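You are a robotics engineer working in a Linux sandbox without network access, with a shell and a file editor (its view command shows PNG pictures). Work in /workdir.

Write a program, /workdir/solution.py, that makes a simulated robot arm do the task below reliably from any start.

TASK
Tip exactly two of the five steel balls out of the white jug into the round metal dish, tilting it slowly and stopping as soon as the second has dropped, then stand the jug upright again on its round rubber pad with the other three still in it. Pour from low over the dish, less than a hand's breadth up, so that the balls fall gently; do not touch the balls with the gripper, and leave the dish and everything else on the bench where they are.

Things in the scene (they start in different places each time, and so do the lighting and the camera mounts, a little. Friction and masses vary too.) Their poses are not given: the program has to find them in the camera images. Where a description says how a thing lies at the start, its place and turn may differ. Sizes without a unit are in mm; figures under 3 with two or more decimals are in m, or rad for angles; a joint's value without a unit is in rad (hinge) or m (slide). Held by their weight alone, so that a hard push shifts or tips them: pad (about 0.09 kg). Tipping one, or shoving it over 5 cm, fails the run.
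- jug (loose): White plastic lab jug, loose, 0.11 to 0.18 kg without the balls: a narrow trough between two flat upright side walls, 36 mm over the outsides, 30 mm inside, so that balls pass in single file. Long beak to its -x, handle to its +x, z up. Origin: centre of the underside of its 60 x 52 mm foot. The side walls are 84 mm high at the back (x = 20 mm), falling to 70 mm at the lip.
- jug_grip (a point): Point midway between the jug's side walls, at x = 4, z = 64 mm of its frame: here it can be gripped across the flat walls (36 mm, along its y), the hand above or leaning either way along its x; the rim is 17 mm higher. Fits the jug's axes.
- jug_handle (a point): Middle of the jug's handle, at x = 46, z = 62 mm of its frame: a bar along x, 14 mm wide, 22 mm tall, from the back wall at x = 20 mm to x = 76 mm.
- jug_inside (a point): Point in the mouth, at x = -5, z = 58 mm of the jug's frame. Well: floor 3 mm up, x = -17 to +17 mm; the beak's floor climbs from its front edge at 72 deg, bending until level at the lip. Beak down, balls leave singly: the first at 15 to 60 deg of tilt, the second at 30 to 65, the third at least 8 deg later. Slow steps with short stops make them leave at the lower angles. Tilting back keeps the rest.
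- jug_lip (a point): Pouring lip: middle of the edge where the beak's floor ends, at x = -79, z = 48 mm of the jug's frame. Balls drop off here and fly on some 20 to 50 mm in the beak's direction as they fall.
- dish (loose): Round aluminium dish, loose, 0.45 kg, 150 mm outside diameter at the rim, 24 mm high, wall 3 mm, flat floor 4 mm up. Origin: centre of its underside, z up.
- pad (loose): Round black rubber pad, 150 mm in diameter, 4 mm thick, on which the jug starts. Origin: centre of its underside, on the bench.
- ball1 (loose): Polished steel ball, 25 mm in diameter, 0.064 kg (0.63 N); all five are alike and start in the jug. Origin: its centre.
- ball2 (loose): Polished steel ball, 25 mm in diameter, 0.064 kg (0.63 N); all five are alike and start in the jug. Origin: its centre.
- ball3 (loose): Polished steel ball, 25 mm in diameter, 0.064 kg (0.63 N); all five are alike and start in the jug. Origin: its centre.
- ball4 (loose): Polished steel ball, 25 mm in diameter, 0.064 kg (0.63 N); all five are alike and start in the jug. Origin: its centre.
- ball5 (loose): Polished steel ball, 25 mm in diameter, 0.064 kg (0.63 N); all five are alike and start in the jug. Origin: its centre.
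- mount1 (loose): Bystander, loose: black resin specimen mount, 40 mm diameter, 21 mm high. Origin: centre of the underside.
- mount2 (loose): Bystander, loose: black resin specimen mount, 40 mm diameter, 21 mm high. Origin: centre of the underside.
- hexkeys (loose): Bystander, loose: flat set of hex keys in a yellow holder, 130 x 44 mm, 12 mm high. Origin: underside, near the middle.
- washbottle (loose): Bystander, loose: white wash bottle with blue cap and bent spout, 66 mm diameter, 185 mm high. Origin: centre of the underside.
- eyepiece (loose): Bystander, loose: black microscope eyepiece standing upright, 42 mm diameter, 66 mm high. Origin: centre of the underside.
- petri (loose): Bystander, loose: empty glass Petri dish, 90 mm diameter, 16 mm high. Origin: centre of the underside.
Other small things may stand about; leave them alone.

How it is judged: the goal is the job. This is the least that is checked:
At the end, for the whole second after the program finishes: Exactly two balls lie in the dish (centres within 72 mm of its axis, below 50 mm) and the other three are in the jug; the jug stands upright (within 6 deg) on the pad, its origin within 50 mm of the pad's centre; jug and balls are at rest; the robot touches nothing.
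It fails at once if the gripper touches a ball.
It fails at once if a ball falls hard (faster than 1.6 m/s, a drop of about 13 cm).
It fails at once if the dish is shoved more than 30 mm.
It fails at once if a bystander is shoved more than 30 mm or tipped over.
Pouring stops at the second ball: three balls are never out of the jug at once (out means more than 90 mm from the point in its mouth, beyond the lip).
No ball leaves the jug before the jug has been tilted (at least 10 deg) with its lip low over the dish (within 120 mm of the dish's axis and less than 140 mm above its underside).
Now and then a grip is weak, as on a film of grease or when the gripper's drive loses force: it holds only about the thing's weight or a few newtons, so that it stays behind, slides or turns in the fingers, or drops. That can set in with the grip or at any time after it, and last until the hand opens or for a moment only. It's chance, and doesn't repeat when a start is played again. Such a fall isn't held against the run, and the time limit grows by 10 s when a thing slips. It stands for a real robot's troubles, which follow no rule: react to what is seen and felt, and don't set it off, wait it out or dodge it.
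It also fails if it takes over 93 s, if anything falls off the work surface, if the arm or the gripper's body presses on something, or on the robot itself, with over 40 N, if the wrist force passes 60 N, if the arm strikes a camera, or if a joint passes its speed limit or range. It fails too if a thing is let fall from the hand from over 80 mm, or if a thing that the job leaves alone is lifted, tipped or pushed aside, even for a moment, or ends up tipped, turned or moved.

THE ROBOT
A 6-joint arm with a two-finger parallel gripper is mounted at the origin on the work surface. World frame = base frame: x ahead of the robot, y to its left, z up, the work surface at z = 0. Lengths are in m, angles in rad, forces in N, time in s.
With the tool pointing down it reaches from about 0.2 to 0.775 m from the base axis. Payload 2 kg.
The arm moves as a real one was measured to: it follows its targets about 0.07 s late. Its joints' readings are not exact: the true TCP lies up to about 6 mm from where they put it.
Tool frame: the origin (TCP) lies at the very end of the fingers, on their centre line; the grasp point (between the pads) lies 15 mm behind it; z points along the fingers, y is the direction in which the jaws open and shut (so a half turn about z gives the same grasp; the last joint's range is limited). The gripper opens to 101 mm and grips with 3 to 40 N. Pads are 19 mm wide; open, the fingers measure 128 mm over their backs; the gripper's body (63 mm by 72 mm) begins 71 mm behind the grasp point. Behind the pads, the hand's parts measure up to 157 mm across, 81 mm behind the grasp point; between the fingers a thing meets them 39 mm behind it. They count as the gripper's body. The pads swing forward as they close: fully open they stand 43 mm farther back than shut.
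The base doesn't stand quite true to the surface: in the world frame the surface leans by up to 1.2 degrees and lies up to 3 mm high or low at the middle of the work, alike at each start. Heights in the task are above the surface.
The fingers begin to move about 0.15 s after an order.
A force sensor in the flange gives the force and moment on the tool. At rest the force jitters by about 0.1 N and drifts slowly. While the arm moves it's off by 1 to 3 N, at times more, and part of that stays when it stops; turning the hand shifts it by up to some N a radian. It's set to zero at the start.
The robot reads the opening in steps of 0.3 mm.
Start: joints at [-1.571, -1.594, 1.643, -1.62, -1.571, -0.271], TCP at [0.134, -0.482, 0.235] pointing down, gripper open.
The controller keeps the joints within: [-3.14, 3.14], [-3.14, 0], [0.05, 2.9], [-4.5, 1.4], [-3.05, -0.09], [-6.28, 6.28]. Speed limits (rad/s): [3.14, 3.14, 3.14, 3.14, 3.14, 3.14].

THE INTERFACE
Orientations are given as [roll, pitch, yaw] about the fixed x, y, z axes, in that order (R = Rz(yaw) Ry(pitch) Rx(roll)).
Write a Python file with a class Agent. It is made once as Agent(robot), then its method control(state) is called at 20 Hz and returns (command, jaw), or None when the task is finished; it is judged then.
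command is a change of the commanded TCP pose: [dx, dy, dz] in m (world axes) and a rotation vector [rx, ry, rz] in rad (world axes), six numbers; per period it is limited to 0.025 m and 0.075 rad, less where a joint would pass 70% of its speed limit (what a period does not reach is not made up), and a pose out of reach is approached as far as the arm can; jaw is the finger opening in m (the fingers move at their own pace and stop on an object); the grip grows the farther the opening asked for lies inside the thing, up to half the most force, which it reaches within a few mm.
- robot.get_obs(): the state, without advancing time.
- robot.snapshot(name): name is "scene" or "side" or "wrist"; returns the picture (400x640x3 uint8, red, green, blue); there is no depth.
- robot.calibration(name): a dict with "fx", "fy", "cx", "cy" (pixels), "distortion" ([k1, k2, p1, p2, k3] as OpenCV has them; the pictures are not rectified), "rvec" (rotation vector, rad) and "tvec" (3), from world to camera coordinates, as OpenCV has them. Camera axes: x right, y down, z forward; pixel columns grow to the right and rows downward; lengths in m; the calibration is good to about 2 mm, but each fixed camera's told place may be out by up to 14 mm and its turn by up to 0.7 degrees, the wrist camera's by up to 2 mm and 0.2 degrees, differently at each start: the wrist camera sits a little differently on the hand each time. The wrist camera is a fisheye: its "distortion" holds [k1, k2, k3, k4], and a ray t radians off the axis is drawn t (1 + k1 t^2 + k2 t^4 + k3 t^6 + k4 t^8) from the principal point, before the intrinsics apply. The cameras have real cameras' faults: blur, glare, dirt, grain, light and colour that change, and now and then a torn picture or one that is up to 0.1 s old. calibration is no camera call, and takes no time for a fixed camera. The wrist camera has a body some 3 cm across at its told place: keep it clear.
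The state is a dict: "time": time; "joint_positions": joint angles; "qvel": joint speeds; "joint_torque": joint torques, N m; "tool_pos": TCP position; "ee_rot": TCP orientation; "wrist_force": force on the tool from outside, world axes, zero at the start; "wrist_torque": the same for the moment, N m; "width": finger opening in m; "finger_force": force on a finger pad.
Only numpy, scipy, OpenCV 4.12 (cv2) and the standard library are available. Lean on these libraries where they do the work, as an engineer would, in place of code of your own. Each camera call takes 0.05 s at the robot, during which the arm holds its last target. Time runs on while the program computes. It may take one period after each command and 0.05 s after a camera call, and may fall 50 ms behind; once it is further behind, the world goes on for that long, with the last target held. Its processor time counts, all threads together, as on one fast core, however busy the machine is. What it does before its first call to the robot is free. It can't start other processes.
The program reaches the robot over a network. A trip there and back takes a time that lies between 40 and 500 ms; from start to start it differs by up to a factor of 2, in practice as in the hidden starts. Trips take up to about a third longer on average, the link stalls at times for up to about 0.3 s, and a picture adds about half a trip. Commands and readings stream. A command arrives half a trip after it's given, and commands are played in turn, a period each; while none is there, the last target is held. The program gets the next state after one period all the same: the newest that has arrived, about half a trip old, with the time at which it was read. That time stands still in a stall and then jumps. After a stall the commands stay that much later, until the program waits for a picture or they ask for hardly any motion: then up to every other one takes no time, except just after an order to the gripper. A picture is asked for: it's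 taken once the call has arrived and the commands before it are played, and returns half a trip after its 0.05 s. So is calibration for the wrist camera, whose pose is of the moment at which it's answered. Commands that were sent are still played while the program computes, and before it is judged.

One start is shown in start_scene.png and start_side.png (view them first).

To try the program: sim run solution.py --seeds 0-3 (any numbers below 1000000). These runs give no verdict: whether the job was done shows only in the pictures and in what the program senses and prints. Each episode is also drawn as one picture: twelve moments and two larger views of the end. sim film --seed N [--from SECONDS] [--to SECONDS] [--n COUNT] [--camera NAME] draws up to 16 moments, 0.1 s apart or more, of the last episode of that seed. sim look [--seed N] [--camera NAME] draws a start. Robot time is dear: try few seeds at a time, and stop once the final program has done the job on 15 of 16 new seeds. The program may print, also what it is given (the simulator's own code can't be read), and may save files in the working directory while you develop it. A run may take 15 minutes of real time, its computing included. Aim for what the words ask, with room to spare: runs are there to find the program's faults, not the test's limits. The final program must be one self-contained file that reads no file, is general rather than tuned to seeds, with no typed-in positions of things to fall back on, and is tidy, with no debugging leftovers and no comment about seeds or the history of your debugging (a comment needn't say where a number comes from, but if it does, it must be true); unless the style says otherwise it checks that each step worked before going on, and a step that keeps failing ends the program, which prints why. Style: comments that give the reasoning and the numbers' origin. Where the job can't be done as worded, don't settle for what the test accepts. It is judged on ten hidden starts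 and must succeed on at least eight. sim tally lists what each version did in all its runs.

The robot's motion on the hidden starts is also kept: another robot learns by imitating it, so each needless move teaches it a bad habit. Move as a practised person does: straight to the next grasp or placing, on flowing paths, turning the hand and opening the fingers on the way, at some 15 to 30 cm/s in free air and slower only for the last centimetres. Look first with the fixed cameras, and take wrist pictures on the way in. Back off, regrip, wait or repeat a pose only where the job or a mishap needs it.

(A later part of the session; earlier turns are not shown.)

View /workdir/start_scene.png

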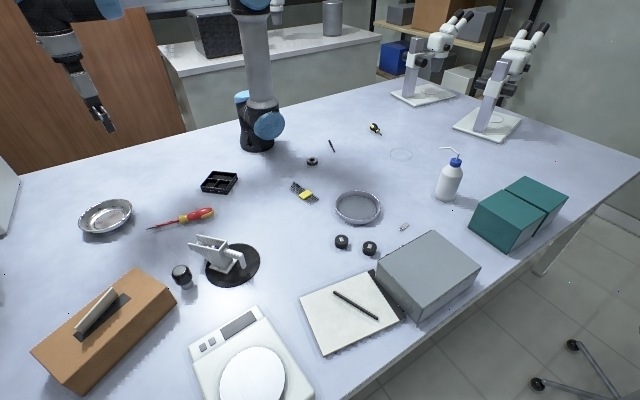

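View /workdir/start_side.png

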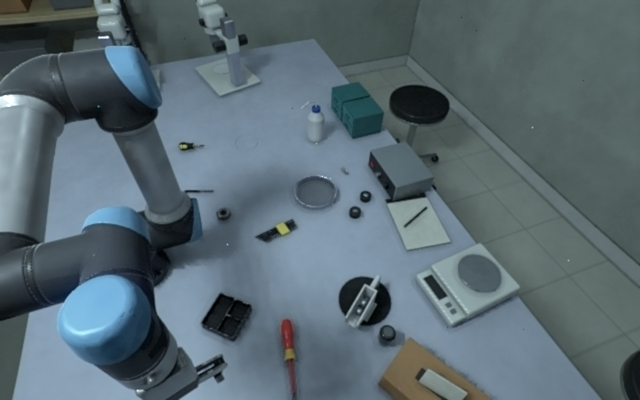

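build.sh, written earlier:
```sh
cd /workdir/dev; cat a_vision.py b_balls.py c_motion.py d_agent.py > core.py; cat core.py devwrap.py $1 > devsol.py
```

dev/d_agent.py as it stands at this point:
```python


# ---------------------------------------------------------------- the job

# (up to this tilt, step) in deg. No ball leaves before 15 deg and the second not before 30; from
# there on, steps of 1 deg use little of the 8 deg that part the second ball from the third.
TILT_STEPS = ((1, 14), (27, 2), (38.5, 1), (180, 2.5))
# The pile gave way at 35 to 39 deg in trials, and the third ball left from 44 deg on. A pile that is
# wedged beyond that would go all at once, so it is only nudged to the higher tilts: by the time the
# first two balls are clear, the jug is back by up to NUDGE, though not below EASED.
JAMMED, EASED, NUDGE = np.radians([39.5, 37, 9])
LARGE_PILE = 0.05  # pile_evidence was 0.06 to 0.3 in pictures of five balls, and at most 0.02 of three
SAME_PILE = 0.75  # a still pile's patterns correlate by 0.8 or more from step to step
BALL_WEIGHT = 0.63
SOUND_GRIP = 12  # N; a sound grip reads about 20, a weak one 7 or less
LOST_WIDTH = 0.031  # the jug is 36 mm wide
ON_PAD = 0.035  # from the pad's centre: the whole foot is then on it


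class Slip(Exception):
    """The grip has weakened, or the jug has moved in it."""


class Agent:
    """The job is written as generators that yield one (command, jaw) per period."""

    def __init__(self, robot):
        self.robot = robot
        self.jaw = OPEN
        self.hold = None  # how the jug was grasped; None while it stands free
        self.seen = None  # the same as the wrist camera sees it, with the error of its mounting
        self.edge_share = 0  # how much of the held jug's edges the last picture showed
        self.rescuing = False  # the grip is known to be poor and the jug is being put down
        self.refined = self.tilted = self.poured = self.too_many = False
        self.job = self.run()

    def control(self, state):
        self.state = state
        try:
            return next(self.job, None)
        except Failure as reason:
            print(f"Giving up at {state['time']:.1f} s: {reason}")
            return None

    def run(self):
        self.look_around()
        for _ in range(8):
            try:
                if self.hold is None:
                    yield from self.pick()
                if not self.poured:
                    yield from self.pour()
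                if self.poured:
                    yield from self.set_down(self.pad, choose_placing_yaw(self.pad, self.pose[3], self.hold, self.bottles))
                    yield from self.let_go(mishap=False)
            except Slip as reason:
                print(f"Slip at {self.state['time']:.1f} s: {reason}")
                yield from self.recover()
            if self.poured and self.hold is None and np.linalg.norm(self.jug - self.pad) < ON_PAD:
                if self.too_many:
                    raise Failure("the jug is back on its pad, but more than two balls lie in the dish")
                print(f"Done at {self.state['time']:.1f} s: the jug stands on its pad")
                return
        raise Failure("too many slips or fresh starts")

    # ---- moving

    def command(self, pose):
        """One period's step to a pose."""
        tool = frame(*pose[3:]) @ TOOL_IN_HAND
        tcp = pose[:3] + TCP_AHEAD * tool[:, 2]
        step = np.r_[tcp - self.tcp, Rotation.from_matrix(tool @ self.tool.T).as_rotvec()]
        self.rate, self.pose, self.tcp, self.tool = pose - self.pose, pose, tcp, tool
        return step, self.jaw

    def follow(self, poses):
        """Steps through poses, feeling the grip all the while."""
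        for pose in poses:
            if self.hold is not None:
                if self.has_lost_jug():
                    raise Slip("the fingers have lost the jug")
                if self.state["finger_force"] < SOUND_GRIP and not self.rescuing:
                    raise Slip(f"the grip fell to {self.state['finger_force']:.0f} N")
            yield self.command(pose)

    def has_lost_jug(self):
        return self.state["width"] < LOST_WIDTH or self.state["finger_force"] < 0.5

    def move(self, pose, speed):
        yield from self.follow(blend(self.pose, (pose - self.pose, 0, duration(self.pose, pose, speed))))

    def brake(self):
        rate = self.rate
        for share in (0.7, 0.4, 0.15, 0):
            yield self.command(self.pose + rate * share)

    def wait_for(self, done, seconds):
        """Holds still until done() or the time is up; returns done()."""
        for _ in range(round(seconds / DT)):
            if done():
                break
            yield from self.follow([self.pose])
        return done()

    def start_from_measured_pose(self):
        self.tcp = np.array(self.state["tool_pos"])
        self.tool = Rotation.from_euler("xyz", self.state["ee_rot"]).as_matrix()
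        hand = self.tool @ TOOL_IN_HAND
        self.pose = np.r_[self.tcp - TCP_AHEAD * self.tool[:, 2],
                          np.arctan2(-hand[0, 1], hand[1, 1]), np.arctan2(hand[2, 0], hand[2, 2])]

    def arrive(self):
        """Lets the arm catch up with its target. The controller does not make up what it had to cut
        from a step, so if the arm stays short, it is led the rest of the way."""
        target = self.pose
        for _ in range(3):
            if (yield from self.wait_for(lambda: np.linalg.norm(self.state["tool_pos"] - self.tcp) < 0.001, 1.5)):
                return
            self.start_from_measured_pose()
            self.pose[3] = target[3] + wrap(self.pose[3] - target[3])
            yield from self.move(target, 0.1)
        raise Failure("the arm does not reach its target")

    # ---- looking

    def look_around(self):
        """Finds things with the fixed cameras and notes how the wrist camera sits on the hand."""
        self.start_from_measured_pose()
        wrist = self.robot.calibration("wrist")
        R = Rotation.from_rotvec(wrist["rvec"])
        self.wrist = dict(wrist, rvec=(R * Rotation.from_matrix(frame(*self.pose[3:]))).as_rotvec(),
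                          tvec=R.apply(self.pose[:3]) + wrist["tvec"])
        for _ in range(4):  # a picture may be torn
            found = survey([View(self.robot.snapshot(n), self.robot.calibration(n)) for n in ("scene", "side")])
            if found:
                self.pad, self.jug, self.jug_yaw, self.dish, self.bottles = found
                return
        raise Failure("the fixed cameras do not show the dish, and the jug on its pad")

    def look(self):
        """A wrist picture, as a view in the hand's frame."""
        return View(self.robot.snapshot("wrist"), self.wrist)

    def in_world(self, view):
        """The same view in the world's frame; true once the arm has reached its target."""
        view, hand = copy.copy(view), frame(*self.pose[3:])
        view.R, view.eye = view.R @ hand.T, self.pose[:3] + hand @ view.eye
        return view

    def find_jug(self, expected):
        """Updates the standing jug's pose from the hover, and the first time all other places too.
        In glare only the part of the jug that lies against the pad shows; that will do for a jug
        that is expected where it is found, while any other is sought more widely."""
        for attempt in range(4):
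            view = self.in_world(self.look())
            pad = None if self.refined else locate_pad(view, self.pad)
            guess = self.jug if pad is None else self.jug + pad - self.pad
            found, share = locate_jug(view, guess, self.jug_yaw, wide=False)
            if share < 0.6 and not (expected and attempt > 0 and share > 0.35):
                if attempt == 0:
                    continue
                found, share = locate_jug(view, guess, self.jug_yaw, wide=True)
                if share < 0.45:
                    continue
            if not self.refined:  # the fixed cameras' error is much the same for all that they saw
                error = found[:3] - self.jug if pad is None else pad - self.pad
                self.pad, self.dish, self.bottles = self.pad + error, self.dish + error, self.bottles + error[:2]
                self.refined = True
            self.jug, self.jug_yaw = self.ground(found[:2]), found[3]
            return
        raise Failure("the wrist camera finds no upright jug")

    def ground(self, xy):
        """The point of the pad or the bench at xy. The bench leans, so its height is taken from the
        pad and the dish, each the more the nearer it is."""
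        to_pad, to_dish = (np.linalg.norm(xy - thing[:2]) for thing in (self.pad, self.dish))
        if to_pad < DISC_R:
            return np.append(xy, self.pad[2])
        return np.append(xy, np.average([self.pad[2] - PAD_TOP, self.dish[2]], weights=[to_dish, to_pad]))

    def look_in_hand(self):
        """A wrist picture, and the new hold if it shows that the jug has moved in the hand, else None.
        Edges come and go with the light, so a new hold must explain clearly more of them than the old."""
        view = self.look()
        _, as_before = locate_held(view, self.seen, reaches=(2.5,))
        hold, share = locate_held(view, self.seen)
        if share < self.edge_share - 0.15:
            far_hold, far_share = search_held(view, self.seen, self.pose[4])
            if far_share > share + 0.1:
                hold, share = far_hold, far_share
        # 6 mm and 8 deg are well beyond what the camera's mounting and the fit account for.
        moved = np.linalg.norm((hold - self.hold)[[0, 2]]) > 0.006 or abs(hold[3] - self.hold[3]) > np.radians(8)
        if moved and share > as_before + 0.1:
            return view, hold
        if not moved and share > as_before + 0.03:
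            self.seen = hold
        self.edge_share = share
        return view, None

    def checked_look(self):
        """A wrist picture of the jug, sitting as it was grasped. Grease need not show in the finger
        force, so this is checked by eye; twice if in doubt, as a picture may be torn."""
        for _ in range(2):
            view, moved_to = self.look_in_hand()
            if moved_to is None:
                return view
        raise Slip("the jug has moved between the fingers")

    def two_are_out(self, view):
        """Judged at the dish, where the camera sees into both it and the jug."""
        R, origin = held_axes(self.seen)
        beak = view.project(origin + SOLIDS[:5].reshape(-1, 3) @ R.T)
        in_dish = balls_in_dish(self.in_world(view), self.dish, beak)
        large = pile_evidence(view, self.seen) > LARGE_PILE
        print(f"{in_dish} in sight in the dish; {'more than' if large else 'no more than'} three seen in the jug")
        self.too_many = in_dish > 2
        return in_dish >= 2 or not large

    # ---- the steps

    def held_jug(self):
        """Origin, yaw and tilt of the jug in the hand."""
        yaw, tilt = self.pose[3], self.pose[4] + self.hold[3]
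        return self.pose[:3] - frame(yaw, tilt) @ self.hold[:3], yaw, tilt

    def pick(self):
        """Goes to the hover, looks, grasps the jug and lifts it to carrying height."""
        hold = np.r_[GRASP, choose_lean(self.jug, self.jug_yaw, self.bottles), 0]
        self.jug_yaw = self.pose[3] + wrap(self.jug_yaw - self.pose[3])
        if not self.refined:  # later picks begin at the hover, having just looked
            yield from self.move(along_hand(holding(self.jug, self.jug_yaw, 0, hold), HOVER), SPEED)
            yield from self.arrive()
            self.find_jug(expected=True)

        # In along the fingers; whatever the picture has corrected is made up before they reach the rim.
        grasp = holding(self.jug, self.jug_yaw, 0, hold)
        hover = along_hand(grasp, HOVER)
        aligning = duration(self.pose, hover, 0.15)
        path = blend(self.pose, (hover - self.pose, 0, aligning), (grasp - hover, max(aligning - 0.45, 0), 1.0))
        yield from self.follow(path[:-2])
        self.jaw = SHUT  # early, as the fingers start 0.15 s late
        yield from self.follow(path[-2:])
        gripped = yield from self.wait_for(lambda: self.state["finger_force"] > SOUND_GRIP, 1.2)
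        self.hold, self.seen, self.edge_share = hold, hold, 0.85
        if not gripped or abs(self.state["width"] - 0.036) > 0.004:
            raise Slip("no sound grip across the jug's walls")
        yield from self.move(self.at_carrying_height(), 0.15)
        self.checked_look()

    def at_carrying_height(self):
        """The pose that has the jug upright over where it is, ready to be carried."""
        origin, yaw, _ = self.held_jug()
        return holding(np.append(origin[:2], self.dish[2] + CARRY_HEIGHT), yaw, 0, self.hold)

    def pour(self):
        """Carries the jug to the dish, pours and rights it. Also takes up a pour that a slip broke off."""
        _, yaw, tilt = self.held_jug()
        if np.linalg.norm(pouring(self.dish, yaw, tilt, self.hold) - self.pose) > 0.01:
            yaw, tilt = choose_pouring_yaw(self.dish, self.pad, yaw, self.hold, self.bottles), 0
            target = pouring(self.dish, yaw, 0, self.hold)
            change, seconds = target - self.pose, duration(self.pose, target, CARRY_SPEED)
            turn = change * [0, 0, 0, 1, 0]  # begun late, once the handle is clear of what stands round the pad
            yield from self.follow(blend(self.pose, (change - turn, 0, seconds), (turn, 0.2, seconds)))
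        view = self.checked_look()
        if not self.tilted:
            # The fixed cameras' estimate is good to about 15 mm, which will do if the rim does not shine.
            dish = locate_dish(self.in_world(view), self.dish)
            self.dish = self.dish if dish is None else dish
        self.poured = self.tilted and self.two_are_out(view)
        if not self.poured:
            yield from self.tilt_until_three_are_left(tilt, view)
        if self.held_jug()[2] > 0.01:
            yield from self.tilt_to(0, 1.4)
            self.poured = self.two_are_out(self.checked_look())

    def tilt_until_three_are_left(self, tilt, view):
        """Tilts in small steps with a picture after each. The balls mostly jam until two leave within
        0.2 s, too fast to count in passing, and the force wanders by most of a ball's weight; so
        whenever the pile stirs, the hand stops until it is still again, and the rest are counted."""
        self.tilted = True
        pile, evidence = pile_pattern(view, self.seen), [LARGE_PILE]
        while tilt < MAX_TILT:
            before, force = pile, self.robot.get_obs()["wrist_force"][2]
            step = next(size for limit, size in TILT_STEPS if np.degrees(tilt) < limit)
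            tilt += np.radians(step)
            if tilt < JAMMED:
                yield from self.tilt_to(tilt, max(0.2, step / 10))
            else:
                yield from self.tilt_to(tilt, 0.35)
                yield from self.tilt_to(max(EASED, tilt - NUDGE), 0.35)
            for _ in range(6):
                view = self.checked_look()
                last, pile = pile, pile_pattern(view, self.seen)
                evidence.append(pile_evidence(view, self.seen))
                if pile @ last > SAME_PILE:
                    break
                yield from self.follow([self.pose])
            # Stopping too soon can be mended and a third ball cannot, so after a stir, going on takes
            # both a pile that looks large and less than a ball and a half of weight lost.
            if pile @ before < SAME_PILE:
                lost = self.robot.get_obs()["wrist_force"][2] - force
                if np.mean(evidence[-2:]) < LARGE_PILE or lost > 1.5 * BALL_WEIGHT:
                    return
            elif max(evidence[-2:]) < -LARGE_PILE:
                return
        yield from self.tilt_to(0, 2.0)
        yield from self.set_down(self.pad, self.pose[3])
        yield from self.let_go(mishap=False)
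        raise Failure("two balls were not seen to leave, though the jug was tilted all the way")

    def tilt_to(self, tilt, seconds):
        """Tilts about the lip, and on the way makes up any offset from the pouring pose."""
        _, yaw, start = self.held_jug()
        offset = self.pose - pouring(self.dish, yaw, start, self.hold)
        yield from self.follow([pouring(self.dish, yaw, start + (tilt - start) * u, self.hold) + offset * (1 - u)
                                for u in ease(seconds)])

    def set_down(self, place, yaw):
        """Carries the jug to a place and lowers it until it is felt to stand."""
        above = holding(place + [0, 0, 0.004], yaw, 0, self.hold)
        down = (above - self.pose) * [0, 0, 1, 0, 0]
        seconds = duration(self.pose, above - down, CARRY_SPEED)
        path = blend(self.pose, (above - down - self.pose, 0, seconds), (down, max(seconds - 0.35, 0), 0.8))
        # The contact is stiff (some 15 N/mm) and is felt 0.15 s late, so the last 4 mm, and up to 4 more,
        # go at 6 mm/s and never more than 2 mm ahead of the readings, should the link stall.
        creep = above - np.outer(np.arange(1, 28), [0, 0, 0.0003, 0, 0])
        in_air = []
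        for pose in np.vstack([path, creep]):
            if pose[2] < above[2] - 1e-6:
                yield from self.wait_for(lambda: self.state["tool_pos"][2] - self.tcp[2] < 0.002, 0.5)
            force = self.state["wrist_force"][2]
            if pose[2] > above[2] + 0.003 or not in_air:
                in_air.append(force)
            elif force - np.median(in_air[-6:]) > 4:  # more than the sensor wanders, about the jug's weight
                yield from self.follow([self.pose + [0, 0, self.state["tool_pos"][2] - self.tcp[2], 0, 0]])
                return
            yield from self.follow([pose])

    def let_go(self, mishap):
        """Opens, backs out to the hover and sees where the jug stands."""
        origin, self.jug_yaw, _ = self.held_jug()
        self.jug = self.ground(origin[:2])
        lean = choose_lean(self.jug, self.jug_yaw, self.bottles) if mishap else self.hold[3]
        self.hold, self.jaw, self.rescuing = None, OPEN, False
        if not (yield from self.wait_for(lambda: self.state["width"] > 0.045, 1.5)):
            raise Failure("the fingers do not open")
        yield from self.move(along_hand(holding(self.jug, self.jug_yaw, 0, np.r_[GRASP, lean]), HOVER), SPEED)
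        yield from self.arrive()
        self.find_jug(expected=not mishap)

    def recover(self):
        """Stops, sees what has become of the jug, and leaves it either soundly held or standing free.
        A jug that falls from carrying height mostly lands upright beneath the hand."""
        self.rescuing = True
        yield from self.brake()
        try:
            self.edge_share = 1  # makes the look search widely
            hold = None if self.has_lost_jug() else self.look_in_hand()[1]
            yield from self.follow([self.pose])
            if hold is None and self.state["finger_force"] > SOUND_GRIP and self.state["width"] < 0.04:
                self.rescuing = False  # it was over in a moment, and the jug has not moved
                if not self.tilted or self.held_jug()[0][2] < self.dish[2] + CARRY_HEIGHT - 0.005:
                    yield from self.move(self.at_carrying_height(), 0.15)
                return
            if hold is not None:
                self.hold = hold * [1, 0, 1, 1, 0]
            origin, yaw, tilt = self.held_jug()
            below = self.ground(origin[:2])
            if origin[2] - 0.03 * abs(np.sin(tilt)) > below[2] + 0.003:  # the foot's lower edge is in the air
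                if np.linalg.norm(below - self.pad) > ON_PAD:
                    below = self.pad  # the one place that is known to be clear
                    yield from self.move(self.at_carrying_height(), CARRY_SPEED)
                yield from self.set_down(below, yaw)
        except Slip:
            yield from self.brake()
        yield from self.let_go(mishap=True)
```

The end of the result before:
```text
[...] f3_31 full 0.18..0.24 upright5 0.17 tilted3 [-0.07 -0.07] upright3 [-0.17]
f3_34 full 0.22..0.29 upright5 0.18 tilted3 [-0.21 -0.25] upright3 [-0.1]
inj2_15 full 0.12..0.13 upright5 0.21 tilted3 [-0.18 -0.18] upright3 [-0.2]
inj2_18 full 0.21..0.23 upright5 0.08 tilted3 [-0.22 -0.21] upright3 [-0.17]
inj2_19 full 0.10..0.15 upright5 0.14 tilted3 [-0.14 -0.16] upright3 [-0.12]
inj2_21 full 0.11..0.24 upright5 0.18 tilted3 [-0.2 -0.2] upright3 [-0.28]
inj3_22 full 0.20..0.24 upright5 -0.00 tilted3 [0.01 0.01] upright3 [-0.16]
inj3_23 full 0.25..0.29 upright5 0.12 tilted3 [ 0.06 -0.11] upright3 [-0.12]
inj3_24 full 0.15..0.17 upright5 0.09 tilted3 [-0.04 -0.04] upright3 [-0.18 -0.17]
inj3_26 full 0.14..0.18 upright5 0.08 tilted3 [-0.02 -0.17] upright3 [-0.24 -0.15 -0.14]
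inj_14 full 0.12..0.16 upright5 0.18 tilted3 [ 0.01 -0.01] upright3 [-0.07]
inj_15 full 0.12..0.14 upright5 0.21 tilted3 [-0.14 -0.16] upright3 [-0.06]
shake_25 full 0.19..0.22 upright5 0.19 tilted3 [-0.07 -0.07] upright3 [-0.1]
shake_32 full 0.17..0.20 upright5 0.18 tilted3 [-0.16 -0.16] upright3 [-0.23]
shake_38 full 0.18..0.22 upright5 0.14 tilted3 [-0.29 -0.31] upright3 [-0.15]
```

```bash
cd /workdir/dev; python3 - <<'E'
s=open('d_agent.py').read()
s=s.replace("(38.5, 1)","(37.5, 1)")
s=s.replace("LARGE_PILE = 0.05  # pile_evidence was 0.06 to 0.3 in pictures of five balls, and at most 0.02 of three",
"LARGE_PILE = 0.05  # pile_evidence is 0.07 to 0.3 for five balls, and mostly well below zero for three")
s=s.replace('''            # both a pile that looks large and less than a ball and a half of weight lost.
''','''            # a pile that looks at least half as clearly large as it has done in this light, and less
            # than a ball and a half of weight lost.
''')
s=s.replace("np.mean(evidence[-2:]) < LARGE_PILE or lost","np.mean(evidence[-2:]) < max(LARGE_PILE, np.median(evidence) / 2) or lost")
s=s.replace("        large = pile_evidence(view, self.seen) > LARGE_PILE\n","        large = pile_evidence(view, self.seen) > (LARGE_PILE if in_dish else 0)  # an empty dish speaks for a full jug\n")
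s=s.replace("# The pile gave way at 35 to 39 deg in trials, and the third ball left from 44 deg on. A pile that is\n# wedged beyond that would go all at once, so it is only nudged to the higher tilts: by the time the\n# first two balls are clear, the jug is back by up to NUDGE, though not below EASED.",
"# As measured, the pile gives way at 35 to 39 deg and the third ball leaves from 44 deg on. A pile\n# wedged beyond that would go all at once, so it is only nudged to the higher tilts: by the time the\n# first two balls are clear, the jug is back by up to NUDGE, though not below EASED.")
open('d_agent.py','w').write(s)
E
bash build.sh; cat core.py
```

```text
"""Pours exactly two of five balls from the jug into the dish and stands the jug back on its pad.

1. The fixed cameras find the pad, the jug on it, the dish and the wash bottle, to about 15 mm.
2. A wrist picture on the way in refines the jug's pose, and the hand grasps it across its walls
   with the camera on the beak's side, where it looks into the trough.
3. Low over the dish the jug is tilted in small steps until the camera sees three balls left in it.
4. The jug is righted, the count is checked, and it is set down on the pad by feel.
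A weak grip is felt in the finger force or seen in the picture; the jug is then put down, or found
where it fell, and grasped afresh.
"""
import copy

import cv2
import numpy as np
from scipy.ndimage import uniform_filter1d
from scipy.optimize import least_squares
from scipy.spatial.transform import Rotation

cv2.setNumThreads(1)  # all threads' time is counted, so more of them gain nothing

# ---------------------------------------------------------------- shapes (m, from the task's text)

DISC_R = 0.075  # pad and dish alike
PAD_SEEN_R = 0.074  # the pad's outline as the wrist camera draws it, measured from several heights
PAD_TOP = 0.004
DISH_FLOOR, DISH_RIM = 0.004, 0.024
BALL_R = 0.0125
LIP = np.array([-0.079, 0.0, 0.048])
# The beak's floor climbs from (-17, 3) at 72 deg and is level at (-79, 48): an arc of a circle.
ARC_R = 0.062 / np.sin(np.radians(72))
ARC_CENTRE = LIP - [0, 0, ARC_R]
CIRCLE = np.array([(np.cos(a), np.sin(a), 0) for a in np.radians(np.arange(0, 360, 5))])


class Failure(Exception):
    """A step went wrong in a way that cannot be mended."""


def rot(axis, angle):
    return Rotation.from_euler(axis, angle).as_matrix()


def frame(yaw, tilt):
    """Axes of a jug whose handle points along yaw and whose beak is tipped down by tilt."""
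    return Rotation.from_euler("ZY", np.stack([yaw, -tilt], -1)).as_matrix()


def rim_height(x):
    """Height of the side walls at x, both in mm."""
    return 84 + (x - 20) * 14 / 99


def jug_solids():
    """The jug's outside as convex pieces of 8 corners, the foot last. The foot's thickness and
    the leg that hangs from the handle's end are read off the pictures."""
    def box(x0, x1, half, z0, z1):
        return [(x, y, z) for x in (x0, x1) for y in (-half, half) for z in (z0, z1)]

    cuts = [(-79, 45), (-62, 42), (-47, 36), (-33, 25), (-20, 2), (20, 0)]  # along the arc's underside
    slabs = [[(x, y, z) for x, low in pair for y in (-18, 18) for z in (low, rim_height(x))]
             for pair in zip(cuts, cuts[1:])]
    return np.array(slabs + [box(20, 76, 7, 51, 73), box(64, 76, 7, 20, 51), box(-30, 30, 26, 0, 5)]) / 1000


def jug_edges():
    """Points on the edges that are seen from above, each with the direction of its darker side.
    The rim is a bright bead; its width and ends were fitted to wrist pictures."""
    rows = []

    def line(start, end, darker, count):
        rows.extend(np.r_[p, darker] for p in np.linspace(start, end, count) / 1000)

    # The short cross edges alone fix the jug along its length, so they are sampled densely.
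    for side in (-1, 1):
        for y, out in ((18.8, 1), (14.2, -1)):
            line((-76, side * y, rim_height(-76)), (12, side * y, rim_height(12)), (0, side * out, 0), 14)
        line((-81.4, side * 16, 70), (-81.4, side * 17, 70), (-1, 0, 0), 5)
        line((22.6, side * 9, 84), (22.6, side * 16, 84), (1, 0, 0), 5)
        line((30, side * 7, 69), (68, side * 7, 69), (0, side, 0), 8)
        line((-27, side * 26, 3), (27, side * 26, 3), (0, side, 0), 6)
        for end in (-1, 1):
            line((end * 30, side * 10, 3), (end * 30, side * 24, 3), (end, 0, 0), 8)
    line((17.3, -12, 84), (17.3, 12, 84), (-1, 0, 0), 8)
    line((75.2, -3, 69), (75.2, 3, 69), (1, 0, 0), 6)
    line((-80, -10, 48), (-80, 10, 48), (-1, 0, 0), 6)
    return np.hsplit(np.array(rows), 2)


SOLIDS = jug_solids()
EDGE_AT, EDGE_DARK = jug_edges()
ON_FOOT = EDGE_AT[:, 2] < 0.01
ON_TROUGH = (EDGE_AT[:, 0] < 0.025) & ~ON_FOOT  # all that the hand leaves in sight when it holds the jug


class View:
    """A picture and the camera that took it."""

    def __init__(self, image, calibration):
        self.image = image
        c = calibration
        self.K = np.array([[c["fx"], 0, c["cx"]], [0, c["fy"], c["cy"]], [0, 0, 1.0]])
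        self.distortion = np.asarray(c["distortion"], float)
        self.R = Rotation.from_rotvec(c["rvec"]).as_matrix()
        self.eye = -self.R.T @ c["tvec"]
        # Log brightness makes contrasts independent of the lighting's strength.
        grey = cv2.cvtColor(image, cv2.COLOR_RGB2GRAY).astype(np.float32)
        self.log = np.log(cv2.GaussianBlur(grey, (0, 0), 0.7) + 10)

    def project(self, points):
        points = np.asarray(points, float)
        local = ((points - self.eye) @ self.R.T).reshape(-1, 1, 3)
        lens = cv2.fisheye if len(self.distortion) == 4 else cv2
        uv = lens.projectPoints(local, np.zeros(3), np.zeros(3), self.K, self.distortion)[0]
        return uv.reshape(points.shape[:-1] + (2,))

    def sample(self, uv, image=None):
        """The log brightness (or another image) at a 2-D array of pixel positions."""
        return cv2.remap(self.log if image is None else image, uv.astype(np.float32), None,
                         cv2.INTER_LINEAR, borderMode=cv2.BORDER_REPLICATE)


# ---------------------------------------------------------------- the fixed cameras

CELL = 0.003  # about a pixel of a fixed camera
GRID = np.stack(np.meshgrid(np.arange(320) * CELL + 0.03, np.arange(432) * CELL - 0.648, indexing="ij"), -1)
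REACH = 0.8


def plan_view(view, z, image=None):
    """The picture as a map of the bench in front of the robot, true for things at height z."""
    coarse = cv2.resize(GRID, None, fx=1 / 8, fy=1 / 8, interpolation=cv2.INTER_AREA)
    uv = view.project(np.dstack([coarse, np.full(coarse.shape[:2], z)]))
    return view.sample(cv2.resize(uv.astype(np.float32), GRID.shape[1::-1]), image)


def slopes(image):
    """Gradient as a complex number: real down the rows, imaginary along them."""
    return (cv2.Sobel(image, -1, 0, 1) + 1j * cv2.Sobel(image, -1, 1, 0)) / 8


def ring_match(field, radius, width, order):
    """How well a field of directions points away from each pixel, on a ring (in pixels) round it.
    Order 1 minds the sign; order 2, for doubled angles, does not; order 0 is a plain mean."""
    n = int(radius + 2 * width) + 1
    rows, cols = np.mgrid[-n:n + 1, -n:n + 1]
    weight = np.exp(-0.5 * ((np.hypot(rows, cols) - radius) / width) ** 2)
    kernel = weight / weight.sum() * np.exp(1j * order * np.arctan2(cols, rows))
    return sum(cv2.filter2D(np.float32(part(field)), -1, part(kernel)) for part in (np.real, np.imag))


def pad_map(view):
    """High where a round outline of the pad's size has a dark inside."""
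    plan = plan_view(view, PAD_TOP)
    slope = slopes(plan)
    outline = ring_match(slope / (abs(slope) + 0.03), DISC_R / CELL, 0.7, 1)
    dark = np.clip((cv2.blur(plan, (91, 91)) - plan) / 0.2, 0, 1)
    return 0.8 * outline + 0.2 * ring_match(dark, 0.06 / CELL, 2, 0)


def dish_map(view):
    """High where a rim of the dish's size lies, be it darker or brighter than the bench, and
    its inside is not black."""
    plan = plan_view(view, DISH_RIM)
    slope = slopes(plan)
    rim = ring_match(slope ** 2 / (abs(slope) ** 2 + 0.02 ** 2), (DISC_R - 0.0015) / CELL, 1, 2)
    black = np.clip((cv2.blur(plan, (91, 91)) - plan - 0.35) / 0.3, 0, 1)
    return rim - 0.2 * ring_match(black, 0.025 / CELL, 4, 0)


def cap_map(view):
    """High where something is bluer than the bench at the height of the wash bottle's cap."""
    red, green, blue = cv2.split(np.log(cv2.GaussianBlur(view.image, (0, 0), 1).astype(np.float32) + 10))
    plan = plan_view(view, 0.14, blue - np.maximum(red, green))
    return cv2.blur(plan - np.median(plan), (5, 5))


def common_peaks(maps, avoid=None, reach=REACH):
    """Places within reach where both cameras' maps peak, best first: (score, place in each map).
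    The cameras' calibration errors let the two places differ by up to some 4 cm."""
    slack = cv2.getStructuringElement(cv2.MORPH_ELLIPSE, (17, 17))
    joint = np.minimum(*[cv2.dilate(m, slack) for m in maps])
    joint[np.linalg.norm(GRID, axis=2) > reach] = -1
    if avoid is not None:
        joint[np.linalg.norm(GRID - avoid, axis=2) < 2 * DISC_R - 0.02] = -1
    for _ in range(3):
        away = np.linalg.norm(GRID - GRID.reshape(-1, 2)[joint.argmax()], axis=2)
        near = away < 0.03
        yield joint.max(), np.array([GRID[near][m[near].argmax()] for m in maps])
        joint[away < 0.1] = -1


def match_jug(views, pads):
    """Finds the jug on the pad: (score up to 1, offset from the pad's centre, yaw).
    White on white shows badly, so the main cue is the piece of the pad that the jug hides."""
    yaws = np.radians(np.arange(0, 360, 8))
    offsets = np.stack(np.meshgrid(*[np.arange(-0.032, 0.033, 0.002)] * 2, [0.0]), -1).reshape(-1, 3)
    half, margin = 60, 16  # pixels: the cut-out round the pad, and how far the jug may shift in it
    rim = EDGE_AT[ON_TROUGH]
    total = np.zeros((len(yaws), len(offsets)))
    for view, pad in zip(views, pads):
        centre = np.append(pad, PAD_TOP)
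        corner = np.round(view.project(centre)) - half
        cut = view.sample(np.dstack(np.mgrid[:2 * half, :2 * half][::-1]) + corner)

        def paint(hulls):
            mask = np.zeros((4 * half, 4 * half), np.float32)
            for uv in (view.project(hulls) - corner) * 2 + 0.5:
                cv2.fillConvexPoly(mask, cv2.convexHull(np.round(uv * 16).astype(np.int32)), 1, shift=4)
            return cv2.resize(mask, cut.shape, interpolation=cv2.INTER_AREA)

        disc = paint([centre + (DISC_R - 0.005) * CIRCLE]) > 0.9
        black, white = np.percentile(cut[disc], [20, 88])
        hidden = (np.clip((cut - black) / max(white - black, 0.15) * 3 - 1.4, -1, 1) * disc).astype(np.float32)
        ridge = np.tanh(np.maximum(cut - cv2.GaussianBlur(cut, (0, 0), 2), 0) / 0.06)
        shifts = view.project(centre + offsets) - view.project(centre)
        for i, yaw in enumerate(yaws):
            R = rot("z", yaw)
            outline = paint(centre + SOLIDS @ R.T)[margin:-margin, margin:-margin]
            agree = cv2.matchTemplate(hidden, outline, cv2.TM_CCORR) / max(np.maximum(hidden, 0).sum(), 50)
            total[i] += 0.35 * view.sample(shifts[None] + margin, agree)[0]
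            total[i] += 0.15 * view.sample(view.project(centre + rim @ R.T) - corner + shifts[:, None], ridge).mean(1)
    i, j = np.unravel_index(total.argmax(), total.shape)
    return total[i, j], offsets[j], yaws[i]


def survey(views):
    """Rough places of everything, or None if the jug or the dish is not clearly seen."""
    for _, pads in common_peaks([pad_map(v) for v in views]):
        score, offset, yaw = match_jug(views, pads)
        if score > 0.62:  # jugs score 0.7 to 0.9, other round or dark things below 0.55
            break
    else:
        return None
    pad = np.append(pads.mean(0), PAD_TOP)
    score, dishes = next(common_peaks([dish_map(v) for v in views], avoid=pad[:2]))
    if score < 0.5:
        return None
    # In haze the cap may stand out no more than other things; keeping off those too costs little.
    caps = list(common_peaks([cap_map(v) for v in views], reach=1.0))
    bottles = np.array([places.mean(0) for score, places in caps if score >= caps[0][0] - 0.4 * abs(caps[0][0])])
    return pad, pad + offset, yaw, np.append(dishes.mean(0), 0), bottles


# ---------------------------------------------------------------- the wrist camera

def edge_search(view, points, darker, radius, cell, gap, ridge=False):
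    """Slides model edges over a level grid: (best mean contrast across them, up to 1; that shift).
    With ridge, the model is of bright lines instead of edges."""
    shifts = np.stack(np.meshgrid(*[np.arange(-radius, radius + 1e-6, cell)] * 2, [0.0]), -1).reshape(-1, 3)
    uv = view.project(points)
    per_metre = np.stack([(view.project(points + d) - view.project(points - d)) / 0.02 for d in np.eye(3) * 0.01])
    moved = uv + np.tensordot(shifts, per_metre, 1)
    across = view.project(points + gap * darker) - uv
    behind, ahead = view.sample(moved - across), view.sample(moved + across)
    contrast = view.sample(moved) - (behind + ahead) / 2 if ridge else behind - ahead
    score = np.tanh(contrast / 0.15).mean(1)
    return score.max(), shifts[score.argmax()]


def edge_fit(view, model, start, spread, reaches):
    """Fits the parameters of model(x) -> (edge points, their darker sides) to the nearest edges,
    sought within ever smaller reaches (pixels). spread says how far each may plausibly move.
    Returns the parameters and the share of the points that lie on an edge."""
    x = start = np.asarray(start, float)
    for reach in reaches:
        points, darker = model(x)
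        uv = view.project(points)
        normal = view.project(points + 0.001 * darker) - uv
        normal /= np.linalg.norm(normal, axis=1, keepdims=True)
        steps = np.arange(-reach - 1, reach + 1.01, 0.25)
        profile = view.sample(uv[:, None] + steps[:, None] * normal[:, None])
        before, after, steps = profile[:, :-8], profile[:, 8:], steps[4:-4]
        best = ((np.exp(before) - np.exp(after)) * (1 - 0.5 * (steps / reach) ** 2)).argmax(1)
        weight = np.clip((before - after)[np.arange(len(uv)), best] / 0.06, 0, 1)
        found = uv + steps[best, None] * normal

        def misfit(x):
            return ((view.project(model(x)[0]) - found) * normal).sum(1)

        x = least_squares(lambda x: np.r_[weight * misfit(x), 0.3 * (x - start) / spread], x,
                          x_scale=spread, loss="cauchy", f_scale=reach / 4, max_nfev=6).x
    return x, np.mean((weight > 0.4) & (abs(misfit(x)) < 1.5))


def locate_pad(view, guess):
    """The centre of the pad's top (its size gives the height), or None."""
    _, shift = edge_search(view, guess + PAD_SEEN_R * CIRCLE, -CIRCLE, 0.04, 0.002, 0.003)
    pad, share = edge_fit(view, lambda x: (x + PAD_SEEN_R * CIRCLE, -CIRCLE), guess + shift, [0.01] * 3, (8, 4, 2.5))
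    return pad if share > 0.5 else None


def jug_model(view, near):
    """The edge model of a standing jug (x, y, z, yaw), without the bits of the foot that the
    rest hides from this view when it stands near the given pose."""
    R = rot("z", near[3])
    hulls = [cv2.convexHull(uv.astype(np.float32)) for uv in view.project(near[:3] + SOLIDS[:-1] @ R.T)]
    shown = ~ON_FOOT
    shown[ON_FOOT] = [all(cv2.pointPolygonTest(hull, tuple(uv), True) < -3 for hull in hulls)
                      for uv in view.project(near[:3] + EDGE_AT[ON_FOOT] @ R.T)]

    def model(x):
        R = rot("z", x[3])
        return x[:3] + EDGE_AT[shown] @ R.T, EDGE_DARK[shown] @ R.T

    return model


def locate_jug(view, guess, yaw, wide):
    """The standing jug's (x, y, z, yaw) and the share of its edges found. It is sought within 2 cm
< truncated lines 310-700 >
...er does not make up what it had to cut
        from a step, so if the arm stays short, it is led the rest of the way."""
        target = self.pose
        for _ in range(3):
            if (yield from self.wait_for(lambda: np.linalg.norm(self.state["tool_pos"] - self.tcp) < 0.001, 1.5)):
                return
            self.start_from_measured_pose()
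            self.pose[3] = target[3] + wrap(self.pose[3] - target[3])
            yield from self.move(target, 0.1)
        raise Failure("the arm does not reach its target")

    # ---- looking

    def look_around(self):
        """Finds things with the fixed cameras and notes how the wrist camera sits on the hand."""
        self.start_from_measured_pose()
        wrist = self.robot.calibration("wrist")
        R = Rotation.from_rotvec(wrist["rvec"])
        self.wrist = dict(wrist, rvec=(R * Rotation.from_matrix(frame(*self.pose[3:]))).as_rotvec(),
                          tvec=R.apply(self.pose[:3]) + wrist["tvec"])
        for _ in range(4):  # a picture may be torn
            found = survey([View(self.robot.snapshot(n), self.robot.calibration(n)) for n in ("scene", "side")])
            if found:
                self.pad, self.jug, self.jug_yaw, self.dish, self.bottles = found
                return
        raise Failure("the fixed cameras do not show the dish, and the jug on its pad")

    def look(self):
        """A wrist picture, as a view in the hand's frame."""
        return View(self.robot.snapshot("wrist"), self.wrist)

    def in_world(self, view):
        """The same view in the world's frame; true once the arm has reached its target."""
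        view, hand = copy.copy(view), frame(*self.pose[3:])
        view.R, view.eye = view.R @ hand.T, self.pose[:3] + hand @ view.eye
        return view

    def find_jug(self, expected):
        """Updates the standing jug's pose from the hover, and the first time all other places too.
        In glare only the part of the jug that lies against the pad shows; that will do for a jug
        that is expected where it is found, while any other is sought more widely."""
        for attempt in range(4):
            view = self.in_world(self.look())
            pad = None if self.refined else locate_pad(view, self.pad)
            guess = self.jug if pad is None else self.jug + pad - self.pad
            found, share = locate_jug(view, guess, self.jug_yaw, wide=False)
            if share < 0.6 and not (expected and attempt > 0 and share > 0.35):
                if attempt == 0:
                    continue
                found, share = locate_jug(view, guess, self.jug_yaw, wide=True)
                if share < 0.45:
                    continue
            if not self.refined:  # the fixed cameras' error is much the same for all that they saw
                error = found[:3] - self.jug if pad is None else pad - self.pad
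                self.pad, self.dish, self.bottles = self.pad + error, self.dish + error, self.bottles + error[:2]
                self.refined = True
            self.jug, self.jug_yaw = self.ground(found[:2]), found[3]
            return
        raise Failure("the wrist camera finds no upright jug")

    def ground(self, xy):
        """The point of the pad or the bench at xy. The bench leans, so its height is taken from the
        pad and the dish, each the more the nearer it is."""
        to_pad, to_dish = (np.linalg.norm(xy - thing[:2]) for thing in (self.pad, self.dish))
        if to_pad < DISC_R:
            return np.append(xy, self.pad[2])
        return np.append(xy, np.average([self.pad[2] - PAD_TOP, self.dish[2]], weights=[to_dish, to_pad]))

    def look_in_hand(self):
        """A wrist picture, and the new hold if it shows that the jug has moved in the hand, else None.
        Edges come and go with the light, so a new hold must explain clearly more of them than the old."""
        view = self.look()
        _, as_before = locate_held(view, self.seen, reaches=(2.5,))
        hold, share = locate_held(view, self.seen)
        if share < self.edge_share - 0.15:
            far_hold, far_share = search_held(view, self.seen, self.pose[4])
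            if far_share > share + 0.1:
                hold, share = far_hold, far_share
        # 6 mm and 8 deg are well beyond what the camera's mounting and the fit account for.
        moved = np.linalg.norm((hold - self.hold)[[0, 2]]) > 0.006 or abs(hold[3] - self.hold[3]) > np.radians(8)
        if moved and share > as_before + 0.1:
            return view, hold
        if not moved and share > as_before + 0.03:
            self.seen = hold
        self.edge_share = share
        return view, None

    def checked_look(self):
        """A wrist picture of the jug, sitting as it was grasped. Grease need not show in the finger
        force, so this is checked by eye; twice if in doubt, as a picture may be torn."""
        for _ in range(2):
            view, moved_to = self.look_in_hand()
            if moved_to is None:
                return view
        raise Slip("the jug has moved between the fingers")

    def two_are_out(self, view):
        """Judged at the dish, where the camera sees into both it and the jug."""
        R, origin = held_axes(self.seen)
        beak = view.project(origin + SOLIDS[:5].reshape(-1, 3) @ R.T)
        in_dish = balls_in_dish(self.in_world(view), self.dish, beak)
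        large = pile_evidence(view, self.seen) > (LARGE_PILE if in_dish else 0)  # an empty dish speaks for a full jug
        print(f"{in_dish} in sight in the dish; {'more than' if large else 'no more than'} three seen in the jug")
        self.too_many = in_dish > 2
        return in_dish >= 2 or not large

    # ---- the steps

    def held_jug(self):
        """Origin, yaw and tilt of the jug in the hand."""
        yaw, tilt = self.pose[3], self.pose[4] + self.hold[3]
        return self.pose[:3] - frame(yaw, tilt) @ self.hold[:3], yaw, tilt

    def pick(self):
        """Goes to the hover, looks, grasps the jug and lifts it to carrying height."""
        hold = np.r_[GRASP, choose_lean(self.jug, self.jug_yaw, self.bottles), 0]
        self.jug_yaw = self.pose[3] + wrap(self.jug_yaw - self.pose[3])
        if not self.refined:  # later picks begin at the hover, having just looked
            yield from self.move(along_hand(holding(self.jug, self.jug_yaw, 0, hold), HOVER), SPEED)
            yield from self.arrive()
            self.find_jug(expected=True)

        # In along the fingers; whatever the picture has corrected is made up before they reach the rim.
        grasp = holding(self.jug, self.jug_yaw, 0, hold)
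        hover = along_hand(grasp, HOVER)
        aligning = duration(self.pose, hover, 0.15)
        path = blend(self.pose, (hover - self.pose, 0, aligning), (grasp - hover, max(aligning - 0.45, 0), 1.0))
        yield from self.follow(path[:-2])
        self.jaw = SHUT  # early, as the fingers start 0.15 s late
        yield from self.follow(path[-2:])
        gripped = yield from self.wait_for(lambda: self.state["finger_force"] > SOUND_GRIP, 1.2)
        self.hold, self.seen, self.edge_share = hold, hold, 0.85
        if not gripped or abs(self.state["width"] - 0.036) > 0.004:
            raise Slip("no sound grip across the jug's walls")
        yield from self.move(self.at_carrying_height(), 0.15)
        self.checked_look()

    def at_carrying_height(self):
        """The pose that has the jug upright over where it is, ready to be carried."""
        origin, yaw, _ = self.held_jug()
        return holding(np.append(origin[:2], self.dish[2] + CARRY_HEIGHT), yaw, 0, self.hold)

    def pour(self):
        """Carries the jug to the dish, pours and rights it. Also takes up a pour that a slip broke off."""
        _, yaw, tilt = self.held_jug()
        if np.linalg.norm(pouring(self.dish, yaw, tilt, self.hold) - self.pose) > 0.01:
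            yaw, tilt = choose_pouring_yaw(self.dish, self.pad, yaw, self.hold, self.bottles), 0
            target = pouring(self.dish, yaw, 0, self.hold)
            change, seconds = target - self.pose, duration(self.pose, target, CARRY_SPEED)
            turn = change * [0, 0, 0, 1, 0]  # begun late, once the handle is clear of what stands round the pad
            yield from self.follow(blend(self.pose, (change - turn, 0, seconds), (turn, 0.2, seconds)))
        view = self.checked_look()
        if not self.tilted:
            # The fixed cameras' estimate is good to about 15 mm, which will do if the rim does not shine.
            dish = locate_dish(self.in_world(view), self.dish)
            self.dish = self.dish if dish is None else dish
        self.poured = self.tilted and self.two_are_out(view)
        if not self.poured:
            yield from self.tilt_until_three_are_left(tilt, view)
        if self.held_jug()[2] > 0.01:
            yield from self.tilt_to(0, 1.4)
            self.poured = self.two_are_out(self.checked_look())

    def tilt_until_three_are_left(self, tilt, view):
        """Tilts in small steps with a picture after each. The balls mostly jam until two leave within
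        0.2 s, too fast to count in passing, and the force wanders by most of a ball's weight; so
        whenever the pile stirs, the hand stops until it is still again, and the rest are counted."""
        self.tilted = True
        pile, evidence = pile_pattern(view, self.seen), [LARGE_PILE]
        while tilt < MAX_TILT:
            before, force = pile, self.robot.get_obs()["wrist_force"][2]
            step = next(size for limit, size in TILT_STEPS if np.degrees(tilt) < limit)
            tilt += np.radians(step)
            if tilt < JAMMED:
                yield from self.tilt_to(tilt, max(0.2, step / 10))
            else:
                yield from self.tilt_to(tilt, 0.35)
                yield from self.tilt_to(max(EASED, tilt - NUDGE), 0.35)
            for _ in range(6):
                view = self.checked_look()
                last, pile = pile, pile_pattern(view, self.seen)
                evidence.append(pile_evidence(view, self.seen))
                if pile @ last > SAME_PILE:
                    break
                yield from self.follow([self.pose])
            # Stopping too soon can be mended and a third ball cannot, so after a stir, going on takes
            # a pile that looks at least half as clearly large as it has done in this light, and less
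            # than a ball and a half of weight lost.
            if pile @ before < SAME_PILE:
                lost = self.robot.get_obs()["wrist_force"][2] - force
                if np.mean(evidence[-2:]) < max(LARGE_PILE, np.median(evidence) / 2) or lost > 1.5 * BALL_WEIGHT:
                    return
            elif max(evidence[-2:]) < -LARGE_PILE:
                return
        yield from self.tilt_to(0, 2.0)
        yield from self.set_down(self.pad, self.pose[3])
        yield from self.let_go(mishap=False)
        raise Failure("two balls were not seen to leave, though the jug was tilted all the way")

    def tilt_to(self, tilt, seconds):
        """Tilts about the lip, and on the way makes up any offset from the pouring pose."""
        _, yaw, start = self.held_jug()
        offset = self.pose - pouring(self.dish, yaw, start, self.hold)
        yield from self.follow([pouring(self.dish, yaw, start + (tilt - start) * u, self.hold) + offset * (1 - u)
                                for u in ease(seconds)])

    def set_down(self, place, yaw):
        """Carries the jug to a place and lowers it until it is felt to stand."""
        above = holding(place + [0, 0, 0.004], yaw, 0, self.hold)
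        down = (above - self.pose) * [0, 0, 1, 0, 0]
        seconds = duration(self.pose, above - down, CARRY_SPEED)
        path = blend(self.pose, (above - down - self.pose, 0, seconds), (down, max(seconds - 0.35, 0), 0.8))
        # The contact is stiff (some 15 N/mm) and is felt 0.15 s late, so the last 4 mm, and up to 4 more,
        # go at 6 mm/s and never more than 2 mm ahead of the readings, should the link stall.
        creep = above - np.outer(np.arange(1, 28), [0, 0, 0.0003, 0, 0])
        in_air = []
        for pose in np.vstack([path, creep]):
            if pose[2] < above[2] - 1e-6:
                yield from self.wait_for(lambda: self.state["tool_pos"][2] - self.tcp[2] < 0.002, 0.5)
            force = self.state["wrist_force"][2]
            if pose[2] > above[2] + 0.003 or not in_air:
                in_air.append(force)
            elif force - np.median(in_air[-6:]) > 4:  # more than the sensor wanders, about the jug's weight
                yield from self.follow([self.pose + [0, 0, self.state["tool_pos"][2] - self.tcp[2], 0, 0]])
                return
            yield from self.follow([pose])

    def let_go(self, mishap):
        """Opens, backs out to the hover and sees where the jug stands."""
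        origin, self.jug_yaw, _ = self.held_jug()
        self.jug = self.ground(origin[:2])
        lean = choose_lean(self.jug, self.jug_yaw, self.bottles) if mishap else self.hold[3]
        self.hold, self.jaw, self.rescuing = None, OPEN, False
        if not (yield from self.wait_for(lambda: self.state["width"] > 0.045, 1.5)):
            raise Failure("the fingers do not open")
        yield from self.move(along_hand(holding(self.jug, self.jug_yaw, 0, np.r_[GRASP, lean]), HOVER), SPEED)
        yield from self.arrive()
        self.find_jug(expected=not mishap)

    def recover(self):
        """Stops, sees what has become of the jug, and leaves it either soundly held or standing free.
        A jug that falls from carrying height mostly lands upright beneath the hand."""
        self.rescuing = True
        yield from self.brake()
        try:
            self.edge_share = 1  # makes the look search widely
            hold = None if self.has_lost_jug() else self.look_in_hand()[1]
            yield from self.follow([self.pose])
            if hold is None and self.state["finger_force"] > SOUND_GRIP and self.state["width"] < 0.04:
                self.rescuing = False  # it was over in a moment, and the jug has not moved
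                if not self.tilted or self.held_jug()[0][2] < self.dish[2] + CARRY_HEIGHT - 0.005:
                    yield from self.move(self.at_carrying_height(), 0.15)
                return
            if hold is not None:
                self.hold = hold * [1, 0, 1, 1, 0]
            origin, yaw, tilt = self.held_jug()
            below = self.ground(origin[:2])
            if origin[2] - 0.03 * abs(np.sin(tilt)) > below[2] + 0.003:  # the foot's lower edge is in the air
                if np.linalg.norm(below - self.pad) > ON_PAD:
                    below = self.pad  # the one place that is known to be clear
                    yield from self.move(self.at_carrying_height(), CARRY_SPEED)
                yield from self.set_down(below, yaw)
        except Slip:
            yield from self.brake()
        yield from self.let_go(mishap=True)
```

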